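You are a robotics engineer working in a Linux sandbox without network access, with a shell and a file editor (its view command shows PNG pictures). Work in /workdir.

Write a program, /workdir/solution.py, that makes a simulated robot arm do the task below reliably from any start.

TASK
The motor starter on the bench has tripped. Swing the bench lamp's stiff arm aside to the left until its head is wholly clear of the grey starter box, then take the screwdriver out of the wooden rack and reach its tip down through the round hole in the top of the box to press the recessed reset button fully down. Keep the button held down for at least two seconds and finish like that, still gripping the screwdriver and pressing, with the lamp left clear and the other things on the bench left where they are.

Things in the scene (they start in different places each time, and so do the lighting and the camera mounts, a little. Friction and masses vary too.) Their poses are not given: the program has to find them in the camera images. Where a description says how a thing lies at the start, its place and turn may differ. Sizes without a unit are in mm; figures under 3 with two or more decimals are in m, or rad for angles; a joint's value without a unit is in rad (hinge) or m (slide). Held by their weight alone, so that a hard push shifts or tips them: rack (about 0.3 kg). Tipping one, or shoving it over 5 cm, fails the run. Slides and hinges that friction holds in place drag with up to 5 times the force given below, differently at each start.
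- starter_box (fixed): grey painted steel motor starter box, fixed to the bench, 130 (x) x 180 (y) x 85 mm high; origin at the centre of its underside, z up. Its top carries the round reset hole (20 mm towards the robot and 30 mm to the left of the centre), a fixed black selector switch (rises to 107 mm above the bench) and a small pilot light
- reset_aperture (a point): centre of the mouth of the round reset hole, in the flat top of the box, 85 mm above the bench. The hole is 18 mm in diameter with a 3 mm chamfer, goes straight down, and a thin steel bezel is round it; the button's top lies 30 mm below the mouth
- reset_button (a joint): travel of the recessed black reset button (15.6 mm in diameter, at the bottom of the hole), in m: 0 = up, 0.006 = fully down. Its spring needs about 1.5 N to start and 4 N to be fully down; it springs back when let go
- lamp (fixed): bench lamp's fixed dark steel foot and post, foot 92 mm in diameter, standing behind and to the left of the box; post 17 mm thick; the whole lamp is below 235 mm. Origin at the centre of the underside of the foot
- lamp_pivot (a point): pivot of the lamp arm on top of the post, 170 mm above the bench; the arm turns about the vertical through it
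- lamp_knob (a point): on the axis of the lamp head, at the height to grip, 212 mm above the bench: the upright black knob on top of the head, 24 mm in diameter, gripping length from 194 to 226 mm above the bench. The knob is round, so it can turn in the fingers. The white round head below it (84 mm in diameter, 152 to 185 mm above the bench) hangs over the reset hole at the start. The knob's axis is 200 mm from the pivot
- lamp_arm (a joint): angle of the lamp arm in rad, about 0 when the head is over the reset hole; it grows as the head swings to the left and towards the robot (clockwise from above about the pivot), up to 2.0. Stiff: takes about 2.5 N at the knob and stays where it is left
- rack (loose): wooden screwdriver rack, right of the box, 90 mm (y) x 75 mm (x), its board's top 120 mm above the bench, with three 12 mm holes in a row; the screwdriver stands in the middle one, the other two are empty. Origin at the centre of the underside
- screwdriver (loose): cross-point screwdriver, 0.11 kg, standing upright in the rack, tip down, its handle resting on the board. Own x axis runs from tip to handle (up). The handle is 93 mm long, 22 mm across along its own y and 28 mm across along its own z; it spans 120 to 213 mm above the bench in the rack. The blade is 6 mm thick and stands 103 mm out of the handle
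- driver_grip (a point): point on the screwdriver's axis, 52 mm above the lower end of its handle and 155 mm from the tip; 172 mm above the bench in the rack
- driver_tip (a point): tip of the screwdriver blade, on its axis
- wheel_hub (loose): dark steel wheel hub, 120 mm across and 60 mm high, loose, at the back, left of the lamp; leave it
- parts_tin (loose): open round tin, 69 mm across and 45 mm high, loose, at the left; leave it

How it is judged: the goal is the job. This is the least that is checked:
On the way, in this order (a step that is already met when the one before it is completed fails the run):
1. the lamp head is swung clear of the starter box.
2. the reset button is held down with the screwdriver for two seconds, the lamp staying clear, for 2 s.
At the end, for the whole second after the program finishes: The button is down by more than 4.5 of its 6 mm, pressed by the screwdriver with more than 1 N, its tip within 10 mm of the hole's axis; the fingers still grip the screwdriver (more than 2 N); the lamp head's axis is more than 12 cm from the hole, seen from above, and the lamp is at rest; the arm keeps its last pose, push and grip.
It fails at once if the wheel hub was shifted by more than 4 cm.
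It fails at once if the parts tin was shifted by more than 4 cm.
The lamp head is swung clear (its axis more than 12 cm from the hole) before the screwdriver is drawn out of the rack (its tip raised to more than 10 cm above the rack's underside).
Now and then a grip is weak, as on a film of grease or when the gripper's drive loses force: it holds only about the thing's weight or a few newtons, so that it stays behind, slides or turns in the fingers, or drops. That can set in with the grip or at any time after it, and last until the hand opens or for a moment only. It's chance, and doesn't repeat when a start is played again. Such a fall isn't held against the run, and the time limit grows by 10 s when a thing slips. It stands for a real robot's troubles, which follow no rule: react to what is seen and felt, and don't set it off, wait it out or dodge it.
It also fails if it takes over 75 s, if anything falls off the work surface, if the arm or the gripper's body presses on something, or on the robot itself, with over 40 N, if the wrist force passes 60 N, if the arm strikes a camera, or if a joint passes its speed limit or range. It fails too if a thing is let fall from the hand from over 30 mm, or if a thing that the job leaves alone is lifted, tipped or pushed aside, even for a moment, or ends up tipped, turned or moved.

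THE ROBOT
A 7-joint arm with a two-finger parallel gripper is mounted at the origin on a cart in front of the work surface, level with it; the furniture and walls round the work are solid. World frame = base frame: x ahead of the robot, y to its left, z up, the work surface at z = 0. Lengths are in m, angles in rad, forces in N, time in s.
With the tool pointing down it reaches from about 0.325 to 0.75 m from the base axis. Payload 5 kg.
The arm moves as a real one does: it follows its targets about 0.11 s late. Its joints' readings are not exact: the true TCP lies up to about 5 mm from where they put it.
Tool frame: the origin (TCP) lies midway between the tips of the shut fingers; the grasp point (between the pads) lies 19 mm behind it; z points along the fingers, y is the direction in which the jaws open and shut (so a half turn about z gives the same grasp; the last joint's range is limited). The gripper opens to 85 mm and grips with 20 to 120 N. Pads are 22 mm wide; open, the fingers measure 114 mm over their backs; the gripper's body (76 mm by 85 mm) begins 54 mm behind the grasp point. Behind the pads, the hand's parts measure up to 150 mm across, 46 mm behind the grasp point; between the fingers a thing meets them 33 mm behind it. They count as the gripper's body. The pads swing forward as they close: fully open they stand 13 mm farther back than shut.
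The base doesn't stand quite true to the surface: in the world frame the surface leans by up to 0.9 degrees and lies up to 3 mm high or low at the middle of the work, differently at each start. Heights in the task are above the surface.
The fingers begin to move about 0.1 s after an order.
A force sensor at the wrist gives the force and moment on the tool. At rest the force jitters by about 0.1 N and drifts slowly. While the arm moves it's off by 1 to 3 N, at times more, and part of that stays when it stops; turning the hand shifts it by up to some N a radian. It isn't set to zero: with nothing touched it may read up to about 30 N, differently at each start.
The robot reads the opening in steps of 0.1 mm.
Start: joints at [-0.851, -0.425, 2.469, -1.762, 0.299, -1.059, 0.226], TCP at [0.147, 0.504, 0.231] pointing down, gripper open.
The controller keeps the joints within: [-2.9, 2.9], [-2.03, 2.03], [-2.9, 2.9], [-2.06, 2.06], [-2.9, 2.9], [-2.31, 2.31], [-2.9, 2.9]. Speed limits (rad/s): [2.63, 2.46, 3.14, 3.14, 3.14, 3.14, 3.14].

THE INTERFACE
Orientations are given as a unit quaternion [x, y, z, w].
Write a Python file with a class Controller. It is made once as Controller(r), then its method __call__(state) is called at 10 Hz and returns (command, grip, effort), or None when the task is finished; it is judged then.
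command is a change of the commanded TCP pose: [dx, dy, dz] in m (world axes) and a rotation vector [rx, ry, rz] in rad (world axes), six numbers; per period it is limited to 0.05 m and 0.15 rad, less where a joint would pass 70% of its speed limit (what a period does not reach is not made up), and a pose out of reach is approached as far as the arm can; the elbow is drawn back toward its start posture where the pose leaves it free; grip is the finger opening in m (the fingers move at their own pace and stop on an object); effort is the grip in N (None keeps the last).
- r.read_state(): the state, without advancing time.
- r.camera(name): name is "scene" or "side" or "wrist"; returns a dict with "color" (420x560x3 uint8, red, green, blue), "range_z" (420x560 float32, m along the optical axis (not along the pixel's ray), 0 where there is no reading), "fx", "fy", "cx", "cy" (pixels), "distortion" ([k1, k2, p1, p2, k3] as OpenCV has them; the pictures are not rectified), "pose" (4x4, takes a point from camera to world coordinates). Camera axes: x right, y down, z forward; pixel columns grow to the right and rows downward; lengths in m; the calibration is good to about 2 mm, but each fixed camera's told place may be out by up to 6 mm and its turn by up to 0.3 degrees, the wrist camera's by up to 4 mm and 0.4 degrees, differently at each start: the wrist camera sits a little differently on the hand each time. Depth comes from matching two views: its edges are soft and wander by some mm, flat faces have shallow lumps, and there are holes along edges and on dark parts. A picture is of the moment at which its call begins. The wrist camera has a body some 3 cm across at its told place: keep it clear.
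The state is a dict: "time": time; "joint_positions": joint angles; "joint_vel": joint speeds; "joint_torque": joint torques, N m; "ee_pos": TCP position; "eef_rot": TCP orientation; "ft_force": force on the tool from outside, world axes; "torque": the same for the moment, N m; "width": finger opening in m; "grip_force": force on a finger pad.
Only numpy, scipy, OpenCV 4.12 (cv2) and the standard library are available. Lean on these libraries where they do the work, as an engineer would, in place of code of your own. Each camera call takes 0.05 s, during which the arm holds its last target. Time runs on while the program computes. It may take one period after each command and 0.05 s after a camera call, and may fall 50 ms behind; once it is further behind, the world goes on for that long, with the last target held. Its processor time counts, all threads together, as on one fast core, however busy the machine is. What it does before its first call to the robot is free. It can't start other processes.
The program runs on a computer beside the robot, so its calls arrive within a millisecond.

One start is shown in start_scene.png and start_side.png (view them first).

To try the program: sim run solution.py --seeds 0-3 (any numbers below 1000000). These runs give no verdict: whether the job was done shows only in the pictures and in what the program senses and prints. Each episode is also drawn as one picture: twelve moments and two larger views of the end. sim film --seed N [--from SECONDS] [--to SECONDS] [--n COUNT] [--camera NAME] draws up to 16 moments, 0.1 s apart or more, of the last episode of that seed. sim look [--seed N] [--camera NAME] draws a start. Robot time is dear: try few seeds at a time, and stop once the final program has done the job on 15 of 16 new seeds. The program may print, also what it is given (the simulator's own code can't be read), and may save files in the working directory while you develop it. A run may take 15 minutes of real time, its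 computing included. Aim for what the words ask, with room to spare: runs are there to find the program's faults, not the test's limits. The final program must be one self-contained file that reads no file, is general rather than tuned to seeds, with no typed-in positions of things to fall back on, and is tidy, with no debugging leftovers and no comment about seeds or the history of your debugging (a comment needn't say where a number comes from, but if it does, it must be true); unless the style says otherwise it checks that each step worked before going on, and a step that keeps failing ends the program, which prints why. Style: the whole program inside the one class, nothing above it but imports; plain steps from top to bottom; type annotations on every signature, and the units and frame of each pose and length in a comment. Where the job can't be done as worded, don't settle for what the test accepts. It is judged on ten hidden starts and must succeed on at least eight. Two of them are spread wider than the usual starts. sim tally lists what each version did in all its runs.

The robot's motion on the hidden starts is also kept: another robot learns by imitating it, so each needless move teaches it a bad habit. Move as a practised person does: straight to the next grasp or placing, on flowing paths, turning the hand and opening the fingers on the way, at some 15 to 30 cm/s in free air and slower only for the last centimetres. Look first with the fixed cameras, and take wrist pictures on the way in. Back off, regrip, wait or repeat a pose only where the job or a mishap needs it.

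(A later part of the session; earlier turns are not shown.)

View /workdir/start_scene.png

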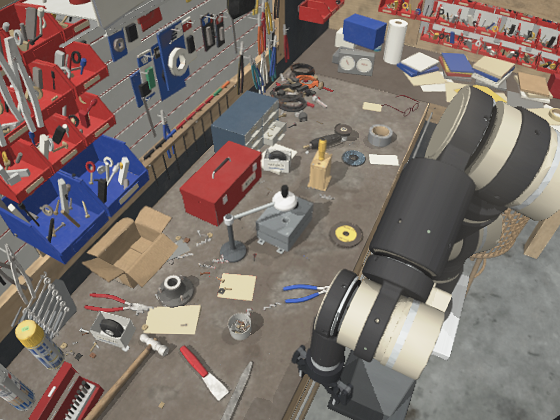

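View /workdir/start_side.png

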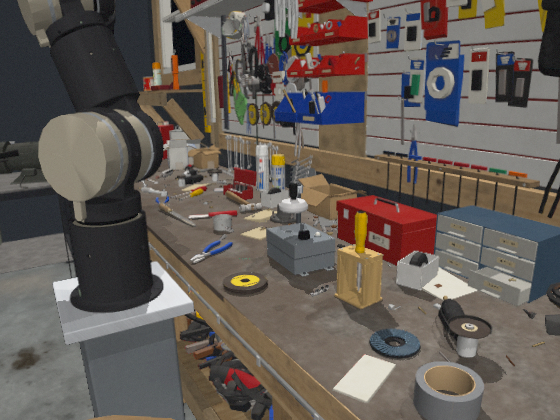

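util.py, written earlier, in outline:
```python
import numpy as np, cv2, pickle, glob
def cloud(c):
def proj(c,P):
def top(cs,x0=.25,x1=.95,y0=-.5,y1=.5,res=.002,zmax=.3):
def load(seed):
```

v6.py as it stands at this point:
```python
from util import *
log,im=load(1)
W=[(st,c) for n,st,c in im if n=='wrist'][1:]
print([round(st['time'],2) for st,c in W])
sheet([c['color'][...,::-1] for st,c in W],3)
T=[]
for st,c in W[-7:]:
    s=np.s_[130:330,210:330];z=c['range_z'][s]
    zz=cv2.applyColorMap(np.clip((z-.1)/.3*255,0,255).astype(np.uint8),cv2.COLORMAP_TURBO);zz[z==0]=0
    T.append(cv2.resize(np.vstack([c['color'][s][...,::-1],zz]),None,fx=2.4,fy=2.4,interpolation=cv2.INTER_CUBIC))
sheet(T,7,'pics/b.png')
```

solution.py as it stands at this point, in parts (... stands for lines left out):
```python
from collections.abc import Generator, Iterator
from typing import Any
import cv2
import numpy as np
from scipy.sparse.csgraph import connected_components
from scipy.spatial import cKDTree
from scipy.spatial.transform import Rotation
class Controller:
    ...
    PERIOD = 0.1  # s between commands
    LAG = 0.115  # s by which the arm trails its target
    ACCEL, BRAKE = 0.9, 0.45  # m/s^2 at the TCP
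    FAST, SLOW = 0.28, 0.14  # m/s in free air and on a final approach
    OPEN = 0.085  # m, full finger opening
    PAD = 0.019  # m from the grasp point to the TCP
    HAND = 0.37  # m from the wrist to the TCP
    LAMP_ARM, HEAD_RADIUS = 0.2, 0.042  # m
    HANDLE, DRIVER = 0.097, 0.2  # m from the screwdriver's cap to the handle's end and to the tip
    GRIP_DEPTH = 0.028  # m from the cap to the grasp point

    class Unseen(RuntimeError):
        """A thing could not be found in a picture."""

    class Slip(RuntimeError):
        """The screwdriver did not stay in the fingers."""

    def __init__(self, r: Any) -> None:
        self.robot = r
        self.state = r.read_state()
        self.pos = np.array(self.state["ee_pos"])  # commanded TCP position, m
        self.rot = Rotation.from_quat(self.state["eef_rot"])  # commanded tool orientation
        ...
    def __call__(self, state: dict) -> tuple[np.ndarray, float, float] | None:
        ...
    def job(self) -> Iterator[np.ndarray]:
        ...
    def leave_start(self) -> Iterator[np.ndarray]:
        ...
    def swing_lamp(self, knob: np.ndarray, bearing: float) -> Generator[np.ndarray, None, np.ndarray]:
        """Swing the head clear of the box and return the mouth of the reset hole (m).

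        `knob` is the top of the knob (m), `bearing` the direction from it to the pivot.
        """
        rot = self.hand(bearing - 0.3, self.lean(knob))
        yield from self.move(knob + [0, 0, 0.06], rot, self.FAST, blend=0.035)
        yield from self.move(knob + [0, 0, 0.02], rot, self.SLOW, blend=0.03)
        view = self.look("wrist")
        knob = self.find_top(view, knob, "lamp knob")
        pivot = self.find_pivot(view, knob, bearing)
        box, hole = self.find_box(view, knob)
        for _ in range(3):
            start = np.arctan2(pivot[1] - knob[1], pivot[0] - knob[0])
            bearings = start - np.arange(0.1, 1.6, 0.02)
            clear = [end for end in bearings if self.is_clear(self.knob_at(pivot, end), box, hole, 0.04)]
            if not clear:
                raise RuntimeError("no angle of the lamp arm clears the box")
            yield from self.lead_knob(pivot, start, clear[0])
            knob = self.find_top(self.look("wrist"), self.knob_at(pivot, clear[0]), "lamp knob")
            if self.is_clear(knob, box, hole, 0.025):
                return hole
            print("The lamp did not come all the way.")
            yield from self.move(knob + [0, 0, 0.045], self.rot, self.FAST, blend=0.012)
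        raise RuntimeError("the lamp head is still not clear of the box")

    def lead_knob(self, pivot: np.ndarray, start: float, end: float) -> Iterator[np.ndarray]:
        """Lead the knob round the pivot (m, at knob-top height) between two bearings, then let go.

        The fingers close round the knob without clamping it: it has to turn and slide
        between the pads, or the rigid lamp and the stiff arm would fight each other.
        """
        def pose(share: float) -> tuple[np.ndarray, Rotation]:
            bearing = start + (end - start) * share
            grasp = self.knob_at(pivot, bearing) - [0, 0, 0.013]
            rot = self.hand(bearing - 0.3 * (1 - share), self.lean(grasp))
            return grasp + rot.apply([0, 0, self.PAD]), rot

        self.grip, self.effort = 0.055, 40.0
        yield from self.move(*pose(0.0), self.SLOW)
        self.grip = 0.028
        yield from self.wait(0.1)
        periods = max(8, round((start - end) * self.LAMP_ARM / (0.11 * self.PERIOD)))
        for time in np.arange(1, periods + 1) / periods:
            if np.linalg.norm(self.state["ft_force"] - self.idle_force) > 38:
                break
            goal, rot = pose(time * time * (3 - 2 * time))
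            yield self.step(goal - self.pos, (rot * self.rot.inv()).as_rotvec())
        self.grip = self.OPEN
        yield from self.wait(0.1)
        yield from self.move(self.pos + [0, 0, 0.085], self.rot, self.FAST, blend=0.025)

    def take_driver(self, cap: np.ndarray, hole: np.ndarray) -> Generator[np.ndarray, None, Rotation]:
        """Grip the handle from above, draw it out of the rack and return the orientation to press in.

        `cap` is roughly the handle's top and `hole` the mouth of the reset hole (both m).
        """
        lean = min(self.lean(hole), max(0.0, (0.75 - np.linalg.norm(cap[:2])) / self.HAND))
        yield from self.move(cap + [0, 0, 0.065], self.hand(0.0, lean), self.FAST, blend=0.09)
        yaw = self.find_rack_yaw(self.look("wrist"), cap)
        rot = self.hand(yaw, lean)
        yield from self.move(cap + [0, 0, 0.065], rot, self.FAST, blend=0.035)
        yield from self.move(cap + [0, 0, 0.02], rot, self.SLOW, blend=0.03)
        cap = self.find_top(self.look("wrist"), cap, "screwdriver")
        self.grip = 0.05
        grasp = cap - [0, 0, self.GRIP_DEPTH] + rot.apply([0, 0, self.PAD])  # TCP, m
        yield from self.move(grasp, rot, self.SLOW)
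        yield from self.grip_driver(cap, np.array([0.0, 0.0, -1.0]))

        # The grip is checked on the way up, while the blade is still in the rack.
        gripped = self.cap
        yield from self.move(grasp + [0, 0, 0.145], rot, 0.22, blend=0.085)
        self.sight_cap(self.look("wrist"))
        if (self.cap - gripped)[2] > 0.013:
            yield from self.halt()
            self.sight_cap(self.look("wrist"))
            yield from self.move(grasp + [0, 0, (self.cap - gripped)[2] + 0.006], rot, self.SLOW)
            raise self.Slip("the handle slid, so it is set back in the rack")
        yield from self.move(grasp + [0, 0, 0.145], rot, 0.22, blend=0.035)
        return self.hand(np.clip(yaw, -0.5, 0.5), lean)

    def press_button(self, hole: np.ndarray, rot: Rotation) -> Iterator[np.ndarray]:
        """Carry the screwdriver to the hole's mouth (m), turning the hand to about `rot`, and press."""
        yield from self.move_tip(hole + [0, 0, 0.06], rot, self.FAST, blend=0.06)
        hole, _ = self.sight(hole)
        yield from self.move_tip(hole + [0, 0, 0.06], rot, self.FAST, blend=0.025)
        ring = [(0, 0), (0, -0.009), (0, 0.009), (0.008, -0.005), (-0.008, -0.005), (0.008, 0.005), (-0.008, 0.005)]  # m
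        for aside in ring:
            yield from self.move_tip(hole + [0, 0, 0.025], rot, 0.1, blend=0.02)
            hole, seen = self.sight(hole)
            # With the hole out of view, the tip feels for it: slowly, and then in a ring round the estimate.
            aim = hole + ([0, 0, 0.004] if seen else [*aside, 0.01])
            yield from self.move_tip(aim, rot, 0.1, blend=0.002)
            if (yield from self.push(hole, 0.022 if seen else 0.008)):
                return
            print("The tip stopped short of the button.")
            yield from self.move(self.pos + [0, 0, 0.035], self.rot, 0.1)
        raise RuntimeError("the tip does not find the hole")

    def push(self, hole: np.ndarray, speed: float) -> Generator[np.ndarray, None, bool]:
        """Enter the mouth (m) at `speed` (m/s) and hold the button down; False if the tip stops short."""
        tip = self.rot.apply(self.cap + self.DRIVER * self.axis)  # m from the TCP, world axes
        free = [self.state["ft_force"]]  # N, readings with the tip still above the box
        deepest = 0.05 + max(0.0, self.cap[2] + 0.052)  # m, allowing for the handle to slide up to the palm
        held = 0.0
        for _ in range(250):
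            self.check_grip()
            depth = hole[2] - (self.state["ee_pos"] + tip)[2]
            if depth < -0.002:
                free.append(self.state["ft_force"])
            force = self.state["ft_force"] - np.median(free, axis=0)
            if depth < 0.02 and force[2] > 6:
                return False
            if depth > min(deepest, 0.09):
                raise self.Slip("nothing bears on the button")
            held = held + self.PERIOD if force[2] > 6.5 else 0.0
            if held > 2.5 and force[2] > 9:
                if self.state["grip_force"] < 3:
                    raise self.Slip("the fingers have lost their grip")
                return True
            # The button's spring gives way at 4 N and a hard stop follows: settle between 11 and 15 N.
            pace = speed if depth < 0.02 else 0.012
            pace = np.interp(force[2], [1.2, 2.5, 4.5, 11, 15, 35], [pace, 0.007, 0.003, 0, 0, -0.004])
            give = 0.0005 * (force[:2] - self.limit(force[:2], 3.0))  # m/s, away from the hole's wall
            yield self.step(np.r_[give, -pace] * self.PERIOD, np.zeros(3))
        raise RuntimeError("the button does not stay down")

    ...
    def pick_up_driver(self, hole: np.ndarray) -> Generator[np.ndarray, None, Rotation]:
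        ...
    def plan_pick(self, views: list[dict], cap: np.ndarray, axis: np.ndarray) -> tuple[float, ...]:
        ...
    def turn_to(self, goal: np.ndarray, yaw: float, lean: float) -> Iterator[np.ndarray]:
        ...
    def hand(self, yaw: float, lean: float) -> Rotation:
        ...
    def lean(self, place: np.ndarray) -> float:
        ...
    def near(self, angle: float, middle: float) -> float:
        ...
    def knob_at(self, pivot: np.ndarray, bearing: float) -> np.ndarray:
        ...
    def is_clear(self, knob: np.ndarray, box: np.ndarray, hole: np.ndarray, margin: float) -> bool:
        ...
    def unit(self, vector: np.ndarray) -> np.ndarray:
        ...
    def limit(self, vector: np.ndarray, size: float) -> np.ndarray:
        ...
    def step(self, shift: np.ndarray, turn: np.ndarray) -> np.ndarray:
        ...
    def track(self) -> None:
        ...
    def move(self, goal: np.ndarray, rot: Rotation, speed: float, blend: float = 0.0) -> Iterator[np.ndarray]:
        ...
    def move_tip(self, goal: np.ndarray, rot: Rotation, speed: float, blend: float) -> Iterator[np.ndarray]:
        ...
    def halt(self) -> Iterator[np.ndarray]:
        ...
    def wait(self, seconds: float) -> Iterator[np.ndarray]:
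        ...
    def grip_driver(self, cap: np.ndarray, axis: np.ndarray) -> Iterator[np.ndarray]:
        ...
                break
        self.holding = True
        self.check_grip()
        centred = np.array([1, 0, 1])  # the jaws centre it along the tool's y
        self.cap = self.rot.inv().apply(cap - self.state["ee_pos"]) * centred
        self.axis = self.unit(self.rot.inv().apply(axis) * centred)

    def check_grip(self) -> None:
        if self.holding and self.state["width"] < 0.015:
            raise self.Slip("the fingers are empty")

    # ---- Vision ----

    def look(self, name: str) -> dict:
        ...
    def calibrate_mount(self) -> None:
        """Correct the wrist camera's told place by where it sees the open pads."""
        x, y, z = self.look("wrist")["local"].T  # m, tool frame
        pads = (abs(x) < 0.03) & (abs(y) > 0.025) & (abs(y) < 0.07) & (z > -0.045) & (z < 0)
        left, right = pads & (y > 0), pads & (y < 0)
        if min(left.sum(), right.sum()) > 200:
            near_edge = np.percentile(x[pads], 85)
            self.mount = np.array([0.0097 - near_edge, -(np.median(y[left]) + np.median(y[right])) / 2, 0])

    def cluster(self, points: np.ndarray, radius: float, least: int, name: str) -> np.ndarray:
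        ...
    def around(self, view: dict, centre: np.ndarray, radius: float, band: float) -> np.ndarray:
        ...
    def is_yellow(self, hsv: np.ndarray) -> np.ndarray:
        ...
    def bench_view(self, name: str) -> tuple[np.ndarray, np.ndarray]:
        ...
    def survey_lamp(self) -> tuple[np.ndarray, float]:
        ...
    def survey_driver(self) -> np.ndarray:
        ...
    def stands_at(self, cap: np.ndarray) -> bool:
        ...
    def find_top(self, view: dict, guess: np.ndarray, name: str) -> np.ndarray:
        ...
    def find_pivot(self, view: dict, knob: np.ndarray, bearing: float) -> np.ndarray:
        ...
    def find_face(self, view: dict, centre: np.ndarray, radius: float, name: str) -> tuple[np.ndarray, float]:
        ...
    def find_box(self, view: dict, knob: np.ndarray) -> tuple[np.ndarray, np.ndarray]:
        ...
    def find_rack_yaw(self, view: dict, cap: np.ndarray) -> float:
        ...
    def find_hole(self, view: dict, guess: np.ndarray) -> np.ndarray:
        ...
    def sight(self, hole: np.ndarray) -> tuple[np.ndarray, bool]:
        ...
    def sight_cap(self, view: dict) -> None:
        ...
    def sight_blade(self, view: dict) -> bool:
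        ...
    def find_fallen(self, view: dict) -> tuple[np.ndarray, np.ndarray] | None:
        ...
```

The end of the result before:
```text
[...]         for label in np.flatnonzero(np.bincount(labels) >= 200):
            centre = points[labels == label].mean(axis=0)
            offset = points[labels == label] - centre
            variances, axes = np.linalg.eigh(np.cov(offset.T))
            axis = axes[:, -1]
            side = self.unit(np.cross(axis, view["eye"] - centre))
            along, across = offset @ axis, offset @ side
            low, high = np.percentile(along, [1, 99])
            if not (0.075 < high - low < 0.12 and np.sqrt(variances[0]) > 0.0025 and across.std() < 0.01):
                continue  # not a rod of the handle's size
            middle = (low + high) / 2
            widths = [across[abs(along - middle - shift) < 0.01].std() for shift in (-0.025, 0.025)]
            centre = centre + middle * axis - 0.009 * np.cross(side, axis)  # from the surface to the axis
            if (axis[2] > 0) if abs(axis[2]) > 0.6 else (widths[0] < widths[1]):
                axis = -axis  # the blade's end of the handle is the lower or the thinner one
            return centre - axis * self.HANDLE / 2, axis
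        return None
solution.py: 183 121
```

```bash
cd /workdir; python3 - <<'E'
s=open('solution.py').read()
def between(a,b,new):
    global s
    i=s.index(a);j=s.index(b,i) if b else len(s)
    s=s[:i]+new+s[j:]
def rep(a,b):
    global s
    assert a in s,a
    s=s.replace(a,b)
between("        gripped = self.cap\n","        return self.hand(np.clip",'''        gripped = self.cap[2]  # m, tool frame
        yield from self.move(grasp + [0, 0, 0.145], rot, 0.22, blend=0.085)
        if not self.is_firm(gripped):
            yield from self.halt()
            if not self.is_firm(gripped):
                yield from self.move(grasp + [0, 0, self.cap[2] - gripped + 0.006], rot, self.SLOW)
                raise self.Slip("the grip is poor, so the screwdriver is set back in the rack")
        yield from self.move(grasp + [0, 0, 0.145], rot, 0.22, blend=0.035)
''')
rep('''    def check_grip(self)''','''    def is_firm(self, gripped: float) -> bool:
        """Whether the pads press well and the cap has not slid far from `gripped` (m along the tool's z)."""
        self.sight_cap(self.look("wrist"))
        return bool(self.state["grip_force"] > self.effort / 2 and self.cap[2] - gripped < 0.013)

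    def check_grip(self)''')
between("        ring = [(0, 0)","        for aside in ring",'''        ring = np.array([(0, 0), (0, -9), (0, 9), (8, -5), (-8, -5), (8, 5), (-8, 5)]) / 1000  # x and y, m
''')
rep("for time in np.arange(1, periods + 1) / periods:","for phase in np.arange(1, periods + 1) / periods:")
rep("pose(time * time * (3 - 2 * time))","pose(phase * phase * (3 - 2 * phase))")
rep("# The button's spring gives way at 4 N and","# The button is fully down at 4 N and")
rep('''        def pose(share: float) -> tuple[np.ndarray, Rotation]:
''','''        def pose(share: float) -> tuple[np.ndarray, Rotation]:
            """TCP position (m) and tool orientation at this share of the swing."""
''')
rep('''        rot = self.hand(bearing - 0.3, self.lean(knob))''','''        rot = self.hand(bearing - 0.3, self.lean(knob))  # jaws about along the knob's path''')
rep("np.percentile(x[pads], 85)\n","np.percentile(x[pads], 85)  # m, about 0.0097 with the camera in its told place\n")
rep("The screwdriver did not stay in the fingers.","The grip on the screwdriver has failed.")
open('solution.py','w').write(s)
E
sed -n 280,372p solution.py; md5sum solution.py; sim run solution.py --seeds 1000-1007
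```

```text
            rot = self.hand(yaw, lean)
            beyond = self.PAD if axis[2] < -0.6 else 0.008 - 0.011 * abs(np.sin(lean))
            for along in (0.025, 0.035, 0.048, 0.06):
                if abs(lean) > 0.6 or along * np.cos(slant) + 0.013 * np.sin(slant) > 0.031:
                    continue  # the hand is too flat, or the cap would meet the palm
                x, y, z = (rot.inv().apply(points - along * axis) - [0, 0, beyond]).T  # m, tool frame
                fingers = (abs(x) < 0.015) & (abs(y) < 0.04) & (z < 0)
                knuckles = (abs(x) < 0.023) & (abs(y) < 0.07) & (z < -0.04)
                body = (abs(x) < 0.045) & (abs(y) < 0.05) & (z < -0.07)
                camera = (x > 0) & (x < 0.098) & (abs(y) < 0.035) & (z < -0.12)
                hits = np.count_nonzero(fingers | knuckles | body | camera)
                wrist = np.linalg.norm((cap + rot.apply([0, 0, -self.HAND]))[:2])  # m from the base axis
                strain = max(0.0, 0.5 - wrist, wrist - 0.68)
                plans.append((hits / 5 + 20 * strain + 0.5 * slant + 10 * abs(along - 0.04), hits, lean, along, beyond))
        if not plans or min(plans)[1] > 40:
            raise RuntimeError("there is no room to grip the fallen screwdriver")
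        return yaw, *min(plans)[2:]

    def turn_to(self, goal: np.ndarray, yaw: float, lean: float) -> Iterator[np.ndarray]:
        """Move the TCP to `goal` (m), turning the hand the way round that the last joint allows."""
        jaws = self.rot.apply([0, 1, 0])
        now = self.near(np.arctan2(jaws[0], -jaws[1]), 0.45 - self.state["joint_positions"][6])
        if abs(yaw - now) > 2.6:
            yield from self.move((self.pos + goal) / 2, self.hand((now + yaw) / 2, 0.0), self.FAST)
        yield from self.move(goal, self.hand(yaw, lean), self.FAST)

    # ---- Geometry ----

    def hand(self, yaw: float, lean: float) -> Rotation:
        """Tool pointing down, camera side towards `yaw`, wrist leaning that way about the jaw axis."""
        return Rotation.from_euler("xyz", [np.pi, lean, yaw])

    def lean(self, place: np.ndarray) -> float:
        """Outward lean that keeps the elbow off its limit when the hand works at `place` (m)."""
        return float(np.clip((0.52 - np.linalg.norm(place[:2])) / self.HAND, 0.0, 0.45))

    def near(self, angle: float, middle: float) -> float:
        """The same direction as `angle`, within half a turn of `middle`."""
        return float(middle + (angle - middle + np.pi) % (2 * np.pi) - np.pi)

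    def knob_at(self, pivot: np.ndarray, bearing: float) -> np.ndarray:
        """Where the knob is (m) when the pivot (m) lies in the direction `bearing` from it."""
        return pivot - self.LAMP_ARM * np.array([np.cos(bearing), np.sin(bearing), 0])

    def is_clear(self, knob: np.ndarray, box: np.ndarray, hole: np.ndarray, margin: float) -> bool:
        """Whether, seen from above, the whole head is outside the box's outline and far from the hole (all m)."""
        gap = -cv2.pointPolygonTest(box, tuple(knob[:2]), True) - self.HEAD_RADIUS
        return gap > margin and np.linalg.norm((knob - hole)[:2]) > 0.12 + margin

    def unit(self, vector: np.ndarray) -> np.ndarray:
        return vector / np.linalg.norm(vector, axis=-1, keepdims=True)

    def limit(self, vector: np.ndarray, size: float) -> np.ndarray:
        return vector * min(1.0, size / max(np.linalg.norm(vector), 1e-9))

    # ---- Motion ----

    def step(self, shift: np.ndarray, turn: np.ndarray) -> np.ndarray:
        """One command: a shift (m) and a rotation vector (rad), world axes."""
        self.pos = self.pos + shift
        self.rot = Rotation.from_rotvec(turn) * self.rot
        self.velocity, self.spin = shift / self.PERIOD, turn / self.PERIOD
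        return np.r_[shift, turn]

    def track(self) -> None:
        """Draw the commanded pose towards what the arm really took on: it drops what it cannot reach."""
        pending = np.zeros(6)
        for time, command in self.sent:
            pending += command * np.clip(1 - (self.state["time"] - self.LAG - time) / self.PERIOD, 0, 1)
        rot = Rotation.from_rotvec(pending[3:]) * Rotation.from_quat(self.state["eef_rot"])
        self.pos = self.pos + 0.25 * (self.state["ee_pos"] + pending[:3] - self.pos)
        self.rot = Rotation.from_rotvec(0.25 * (rot * self.rot.inv()).as_rotvec()) * self.rot

    def move(self, goal: np.ndarray, rot: Rotation, speed: float, blend: float = 0.0) -> Iterator[np.ndarray]:
        """Take the TCP to `goal` (m); within `blend` (m) of it, flow on into the next move."""
        dt = self.PERIOD
        for _ in range(60):
            self.check_grip()
            self.track()
            gap, twist = goal - self.pos, (rot * self.rot.inv()).as_rotvec()
            distance, angle = np.linalg.norm(gap), np.linalg.norm(twist)
            if distance < max(blend, 0.001) and (blend > 0 or angle < 0.01):
                return
            pace = min(speed, np.sqrt(2 * self.BRAKE * distance + (self.BRAKE * dt / 2) ** 2) - self.BRAKE * dt / 2)
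            velocity = self.velocity + self.limit(self.limit(gap / dt, pace) - self.velocity, self.ACCEL * dt)
            rate = min(1.2, 2 * np.sqrt(angle), angle / max((distance - blend) / speed, dt))
            spin = self.spin + self.limit(self.limit(twist / dt, rate) - self.spin, 4.0 * dt)
            yield self.step(velocity * dt, spin * dt)
        raise RuntimeError("the arm cannot reach its goal")

    def move_tip(self, goal: np.ndarray, rot: Rotation, speed: float, blend: float) -> Iterator[np.ndarray]:
        """Take the held screwdriver's tip to `goal` (m), with `rot` corrected so that it points straight down."""
        rot = Rotation.align_vectors([0, 0, -1], rot.apply(self.axis))[0] * rot
801528e32629c0ce2a5bf41b38659169  solution.py
seed 1000: ran (22.11 s, 0.06 s of it while the program computed)
  peaks (forces smoothed over 0.04 s; joint_speed as a share of its limit): {'wrist_N': 20.1, 'joint_speed': 0.56}
  printed:
    Slip at 10.4 s: the grip is poor, so the screwdriver is set back in the rack.
    Done: the lamp is clear and the button is held down.
seed 1001: ran (21.85 s)
  peaks (forces smoothed over 0.04 s; joint_speed as a share of its limit): {'wrist_N': 14.04, 'joint_speed': 0.56}
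  printed:
    Slip at 10.2 s: the grip is poor, so the screwdriver is set back in the rack.
    Done: the lamp is clear and the button is held down.
seed 1002: ran (17.8 s)
  peaks (forces smoothed over 0.04 s; joint_speed as a share of its limit): {'wrist_N': 17.13, 'joint_speed': 0.56}
  printed:
    Done: the lamp is clear and the button is held down.
seed 1003: ran (17.9 s)
  peaks (forces smoothed over 0.04 s; joint_speed as a share of its limit): {'wrist_N': 14.82, 'joint_speed': 0.56}
  printed:
    Done: the lamp is clear and the button is held down.
seed 1004: ran (18.1 s)
  peaks (forces smoothed over 0.04 s; joint_speed as a share of its limit): {'wrist_N': 19.78, 'joint_speed': 0.56}
  printed:
    Done: the lamp is clear and the button is held down.
seed 1005: ran (18.0 s)
  peaks (forces smoothed over 0.04 s; joint_speed as a share of its limit): {'wrist_N': 13.7, 'joint_speed': 0.56}
  printed:
    Done: the lamp is clear and the button is held down.
seed 1006: ran (17.7 s)
  peaks (forces smoothed over 0.04 s; joint_speed as a share of its limit): {'wrist_N': 22.51, 'joint_speed': 0.56}
  printed:
    Done: the lamp is clear and the button is held down.
seed 1007: ran (19.2 s)
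  peaks (forces smoothed over 0.04 s; joint_speed as a share of its limit): {'wrist_N': 15.36, 'joint_speed': 0.56}
  printed:
    Done: the lamp is clear and the button is held down.
seed 1000 drawn, picture: /workdir/pics/film_58_1000.png
seed 1001 drawn, picture: /workdir/pics/film_58_1001.png
seed 1002 drawn, picture: /workdir/pics/film_58_1002.png
seed 1003 drawn, picture: /workdir/pics/film_58_1003.png
seed 1004 drawn, picture: /workdir/pics/film_58_1004.png
seed 1005 drawn, picture: /workdir/pics/film_58_1005.png
seed 1006 drawn, picture: /workdir/pics/film_58_1006.png
seed 1007 drawn, picture: /workdir/pics/film_58_1007.png
8 run
```

```bash
cd /workdir; md5sum solution.py; sim run solution.py --seeds 1008-1015; sim film --seed 1000 --from 8.9 --to 10.6 --n 12 --camera wrist; sim film --seed 1001 --from 8.7 --to 10.4 --n 12 --camera wrist; ls -t pics | head -12
```

```text
801528e32629c0ce2a5bf41b38659169  solution.py
seed 1008: ran (18.2 s)
  peaks (forces smoothed over 0.04 s; joint_speed as a share of its limit): {'wrist_N': 14.78, 'joint_speed': 0.56}
  printed:
    Done: the lamp is clear and the button is held down.
seed 1009: ran (17.9 s)
  peaks (forces smoothed over 0.04 s; joint_speed as a share of its limit): {'wrist_N': 16.39, 'joint_speed': 0.56}
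  printed:
    Done: the lamp is clear and the button is held down.
seed 1010: ran (18.6 s)
  peaks (forces smoothed over 0.04 s; joint_speed as a share of its limit): {'wrist_N': 16.75, 'joint_speed': 0.56}
  printed:
    Done: the lamp is clear and the button is held down.
seed 1011: ran (18.3 s)
  peaks (forces smoothed over 0.04 s; joint_speed as a share of its limit): {'wrist_N': 17.7, 'joint_speed': 0.56}
  printed:
    Done: the lamp is clear and the button is held down.
seed 1012: ran (17.9 s)
  peaks (forces smoothed over 0.04 s; joint_speed as a share of its limit): {'wrist_N': 19.41, 'joint_speed': 0.56}
  printed:
    Done: the lamp is clear and the button is held down.
seed 1013: ran (19.2 s)
  peaks (forces smoothed over 0.04 s; joint_speed as a share of its limit): {'wrist_N': 14.03, 'joint_speed': 0.56}
  printed:
    Done: the lamp is clear and the button is held down.
seed 1014: ran (18.5 s)
  peaks (forces smoothed over 0.04 s; joint_speed as a share of its limit): {'wrist_N': 14.23, 'joint_speed': 0.56}
  printed:
    Done: the lamp is clear and the button is held down.
seed 1015: ran (18.4 s)
  peaks (forces smoothed over 0.04 s; joint_speed as a share of its limit): {'wrist_N': 15.78, 'joint_speed': 0.56}
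  printed:
    Done: the lamp is clear and the button is held down.
seed 1008 drawn, picture: /workdir/pics/film_66_1008.png
seed 1009 drawn, picture: /workdir/pics/film_66_1009.png
seed 1010 drawn, picture: /workdir/pics/film_66_1010.png
seed 1011 drawn, picture: /workdir/pics/film_66_1011.png
seed 1012 drawn, picture: /workdir/pics/film_66_1012.png
seed 1013 drawn, picture: /workdir/pics/film_66_1013.png
seed 1014 drawn, picture: /workdir/pics/film_66_1014.png
seed 1015 drawn, picture: /workdir/pics/film_66_1015.png
8 run
picture: /workdir/pics/part_2_1000.png
picture: /workdir/pics/part_3_1001.png
part_3_1001.png
part_2_1000.png
film_66_1015.png
film_66_1014.png
film_66_1013.png
film_66_1012.png
film_66_1011.png
film_66_1010.png
film_66_1009.png
film_66_1008.png
film_58_1007.png
film_58_1006.png
```

```bash
cd /workdir; python3 - <<'E'
from util import *
T=[]
for f in sorted(glob.glob('pics/film_58_*')+glob.glob('pics/film_66_*')):
    a=cv2.imread(f)[675:,:600];a=cv2.resize(a,(480,360));cv2.putText(a,f[-8:-4],(400,20),0,.7,(0,255,255),2);T.append(cv2.convertScaleAbs(a,alpha=1.4))
sheet(T,4)
cv2.imwrite('pics/b.png',np.vstack([cv2.imread('pics/part_2_1000.png'),cv2.imread('pics/part_3_1001.png')]))
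E
sim tally; grep -n -i -e dbg -e seed -e 'open(' solution.py
```

View /workdir/pics/a.png

View /workdir/pics/b.png

```text
versions 1-1: 8 runs
version 2, fly.py: 2 runs, on seeds 0-1; peak wrist force 6 N, highest fall 0 mm, largest shift of a thing to be left alone 0 mm
version 3, dbg.py: 2 runs, on seeds 0-1; peak wrist force 61 N, highest fall 0 mm, largest shift of a thing to be left alone 0 mm
version 4, dbg.py: 2 runs, on seeds 0-1; peak wrist force 28 N, highest fall 0 mm, largest shift of a thing to be left alone 2 mm
version 5, dbg.py: 14 runs, on seeds 0-13; peak wrist force 20 N, highest fall 0 mm, largest shift of a thing to be left alone 2 mm
version 6, dbg.py: 6 runs, on seeds 20-25; peak wrist force 11 N, highest fall 110 mm, largest shift of a thing to be left alone 1 mm
version 7, dbg.py: 6 runs, on seeds 20-25; peak wrist force 31 N, highest fall 115 mm, largest shift of a thing to be left alone 10 mm
version 8, dbg.py: 5 runs, on seeds 30-34; peak wrist force 61 N, highest fall 7 mm, largest shift of a thing to be left alone 3 mm
version 9, dbg.py: 2 runs, on seeds 33-34; peak wrist force 14 N, highest fall 3 mm, largest shift of a thing to be left alone 2 mm
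version 10, dbg.py: 1 runs, on seeds 35; peak wrist force 17 N, highest fall 0 mm, largest shift of a thing to be left alone 2 mm
version 11, dbg.py: 1 runs, on seeds 33; peak wrist force 15 N, highest fall 7 mm, largest shift of a thing to be left alone 1 mm
version 12, dbg.py: 1 runs, on seeds 35; peak wrist force 16 N, highest fall 0 mm, largest shift of a thing to be left alone 2 mm
version 13, solution.py as it stands: 16 runs, on seeds 1000-1015; peak wrist force 22 N, highest fall 1 mm, largest shift of a thing to be left alone 3 mm
```

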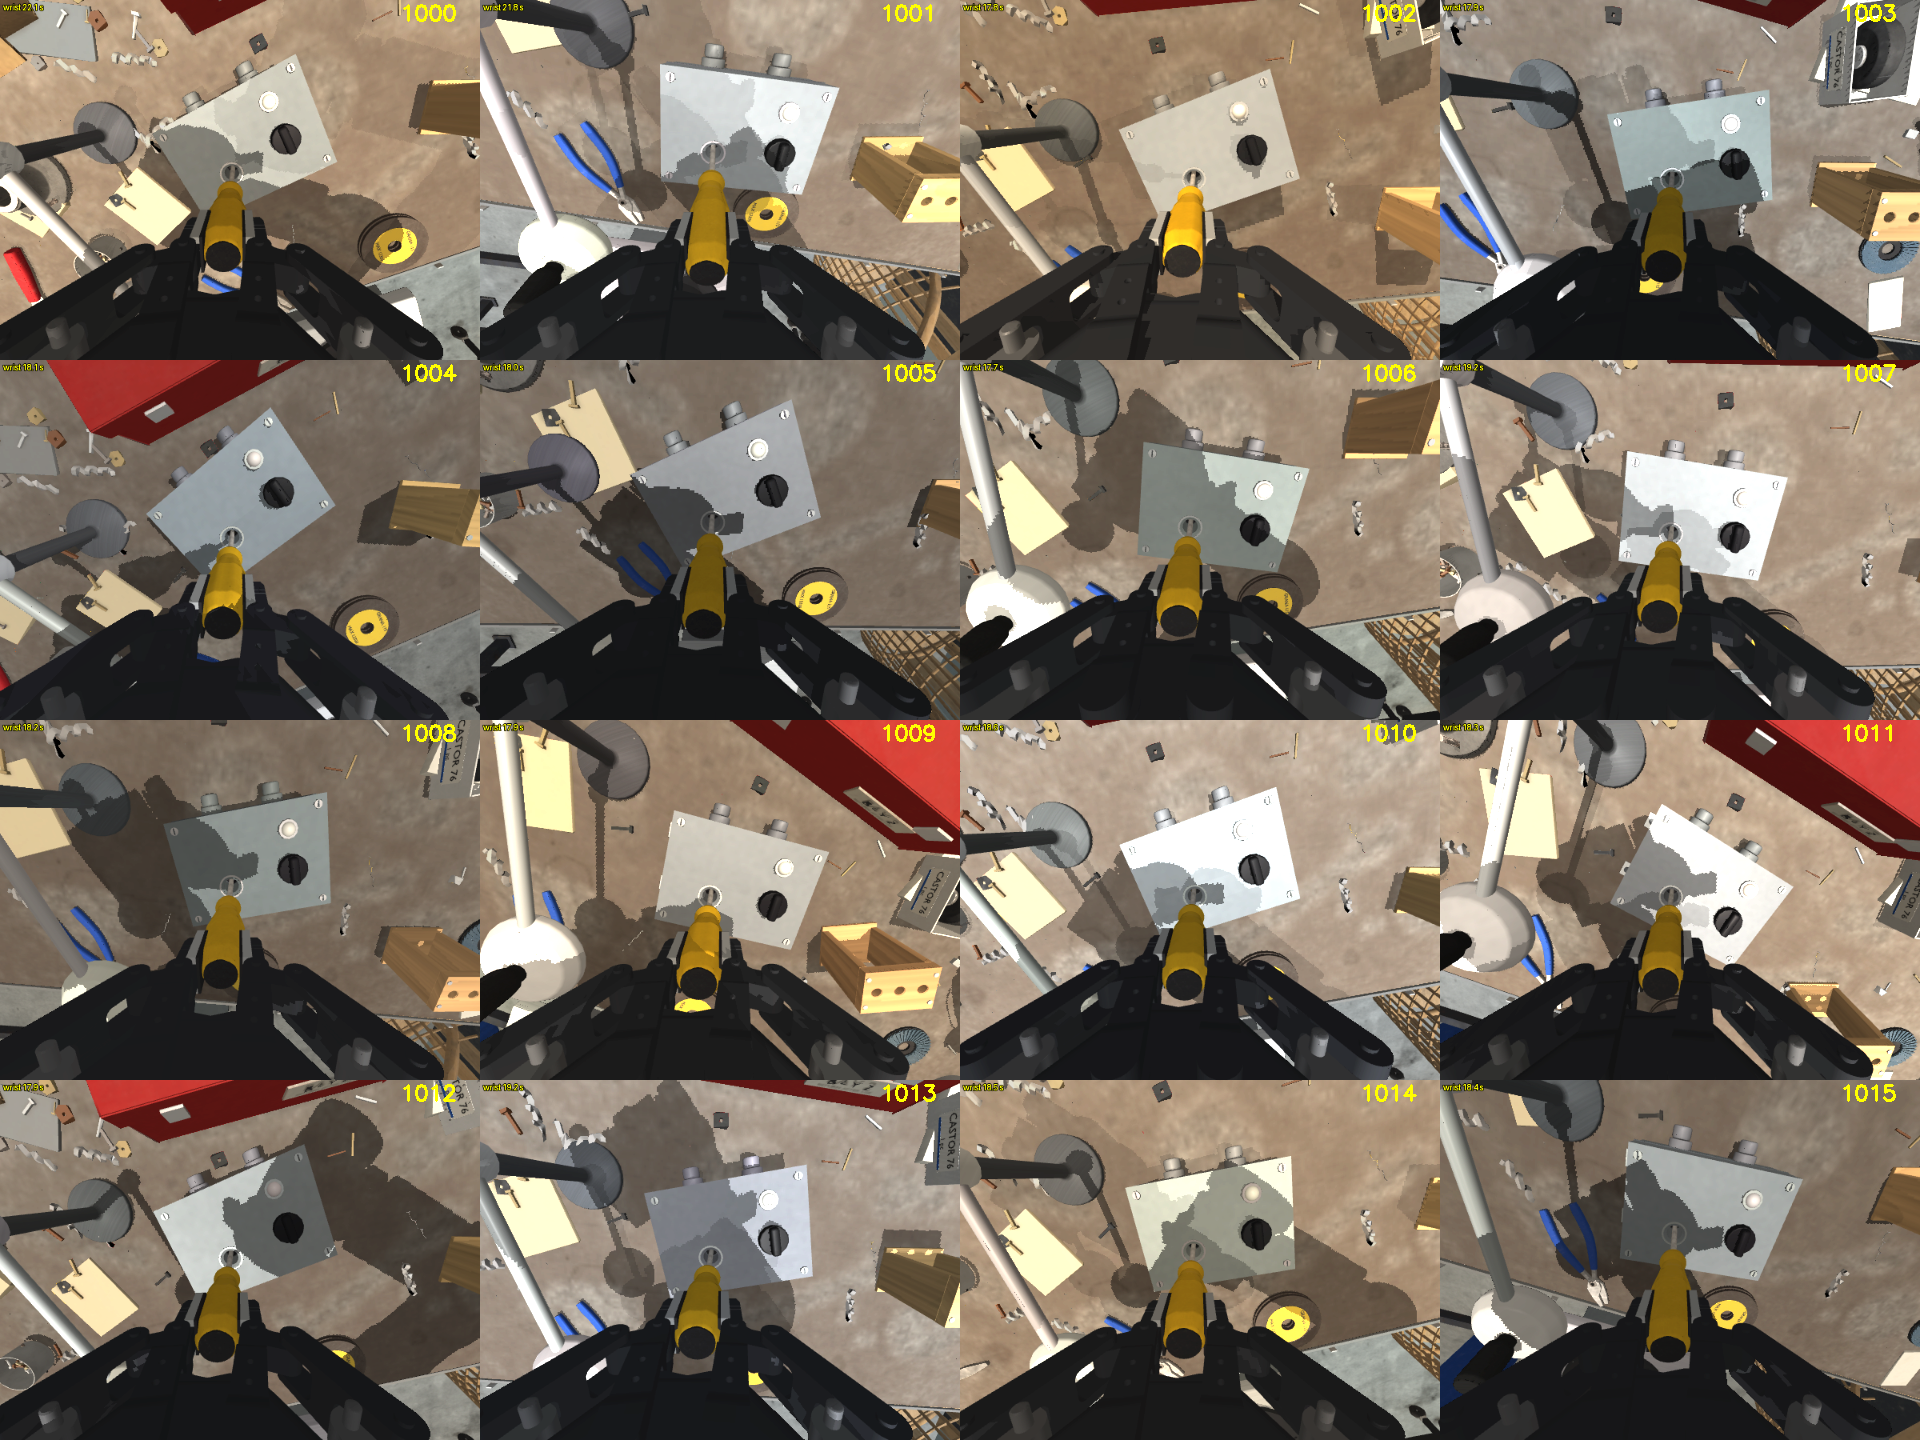

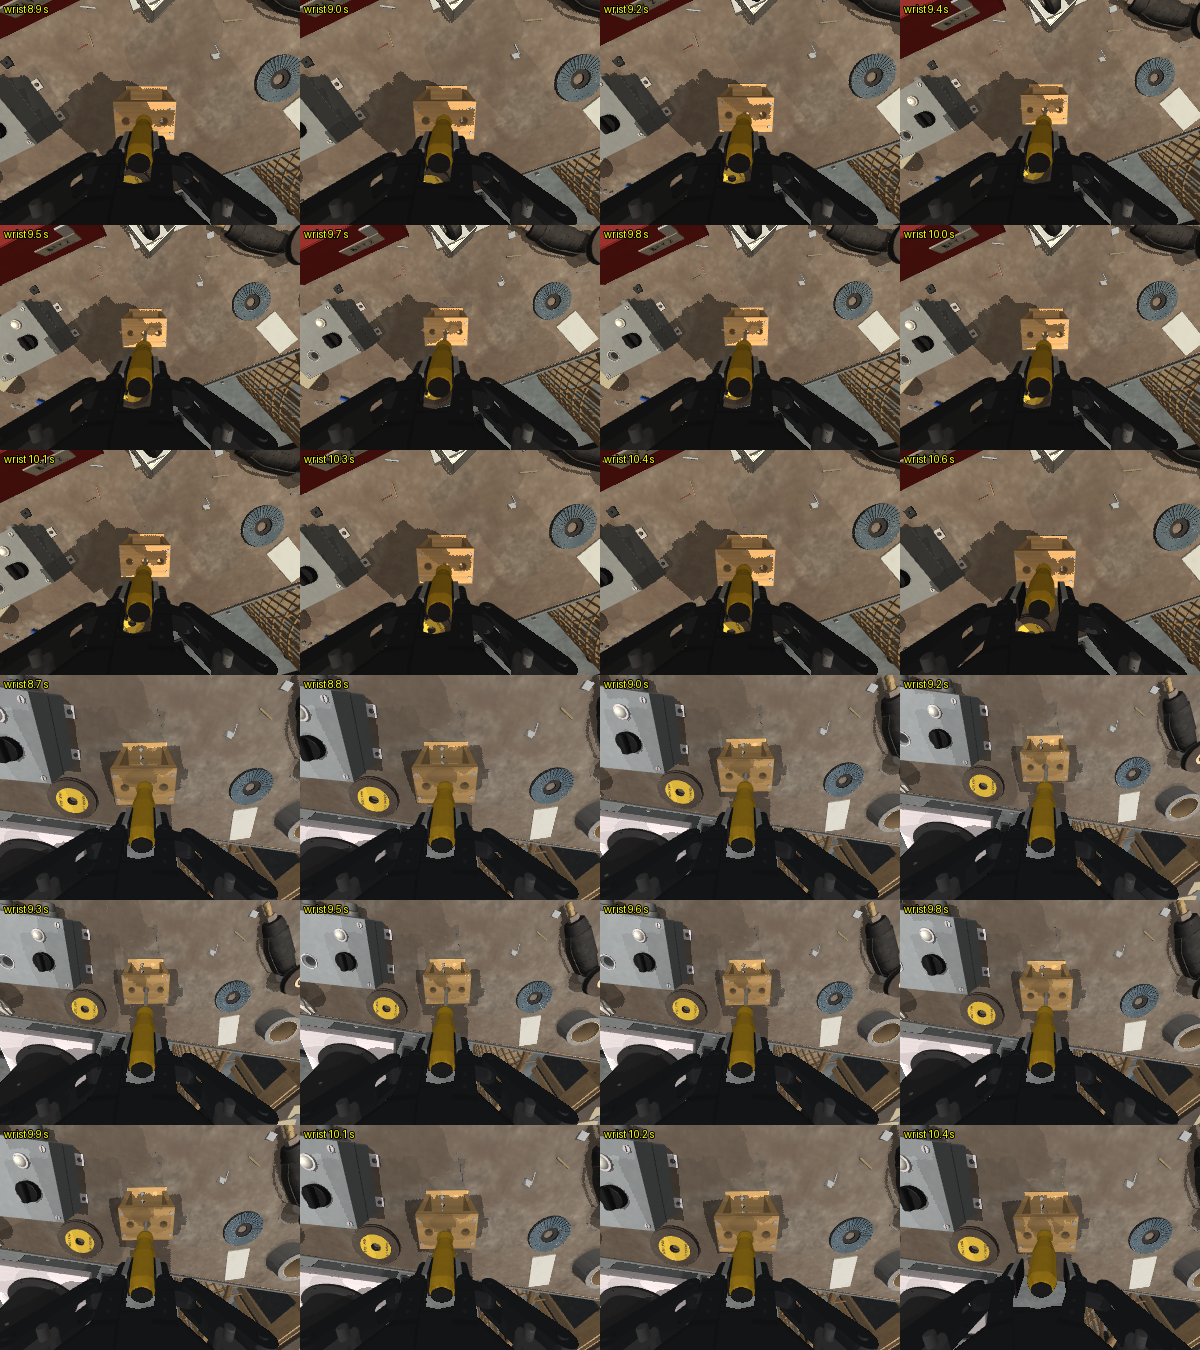

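```bash
cd /workdir && md5sum solution.py && wc -l solution.py && sim tally | tail -40
```

```text
801528e32629c0ce2a5bf41b38659169  solution.py
619 solution.py
versions 1-1: 8 runs
version 2, fly.py: 2 runs, on seeds 0-1; peak wrist force 6 N, highest fall 0 mm, largest shift of a thing to be left alone 0 mm
version 3, dbg.py: 2 runs, on seeds 0-1; peak wrist force 61 N, highest fall 0 mm, largest shift of a thing to be left alone 0 mm
version 4, dbg.py: 2 runs, on seeds 0-1; peak wrist force 28 N, highest fall 0 mm, largest shift of a thing to be left alone 2 mm
version 5, dbg.py: 14 runs, on seeds 0-13; peak wrist force 20 N, highest fall 0 mm, largest shift of a thing to be left alone 2 mm
version 6, dbg.py: 6 runs, on seeds 20-25; peak wrist force 11 N, highest fall 110 mm, largest shift of a thing to be left alone 1 mm
version 7, dbg.py: 6 runs, on seeds 20-25; peak wrist force 31 N, highest fall 115 mm, largest shift of a thing to be left alone 10 mm
version 8, dbg.py: 5 runs, on seeds 30-34; peak wrist force 61 N, highest fall 7 mm, largest shift of a thing to be left alone 3 mm
version 9, dbg.py: 2 runs, on seeds 33-34; peak wrist force 14 N, highest fall 3 mm, largest shift of a thing to be left alone 2 mm
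version 10, dbg.py: 1 runs, on seeds 35; peak wrist force 17 N, highest fall 0 mm, largest shift of a thing to be left alone 2 mm
version 11, dbg.py: 1 runs, on seeds 33; peak wrist force 15 N, highest fall 7 mm, largest shift of a thing to be left alone 1 mm
version 12, dbg.py: 1 runs, on seeds 35; peak wrist force 16 N, highest fall 0 mm, largest shift of a thing to be left alone 2 mm
version 13, solution.py as it stands: 16 runs, on seeds 1000-1015; peak wrist force 22 N, highest fall 1 mm, largest shift of a thing to be left alone 3 mm
```

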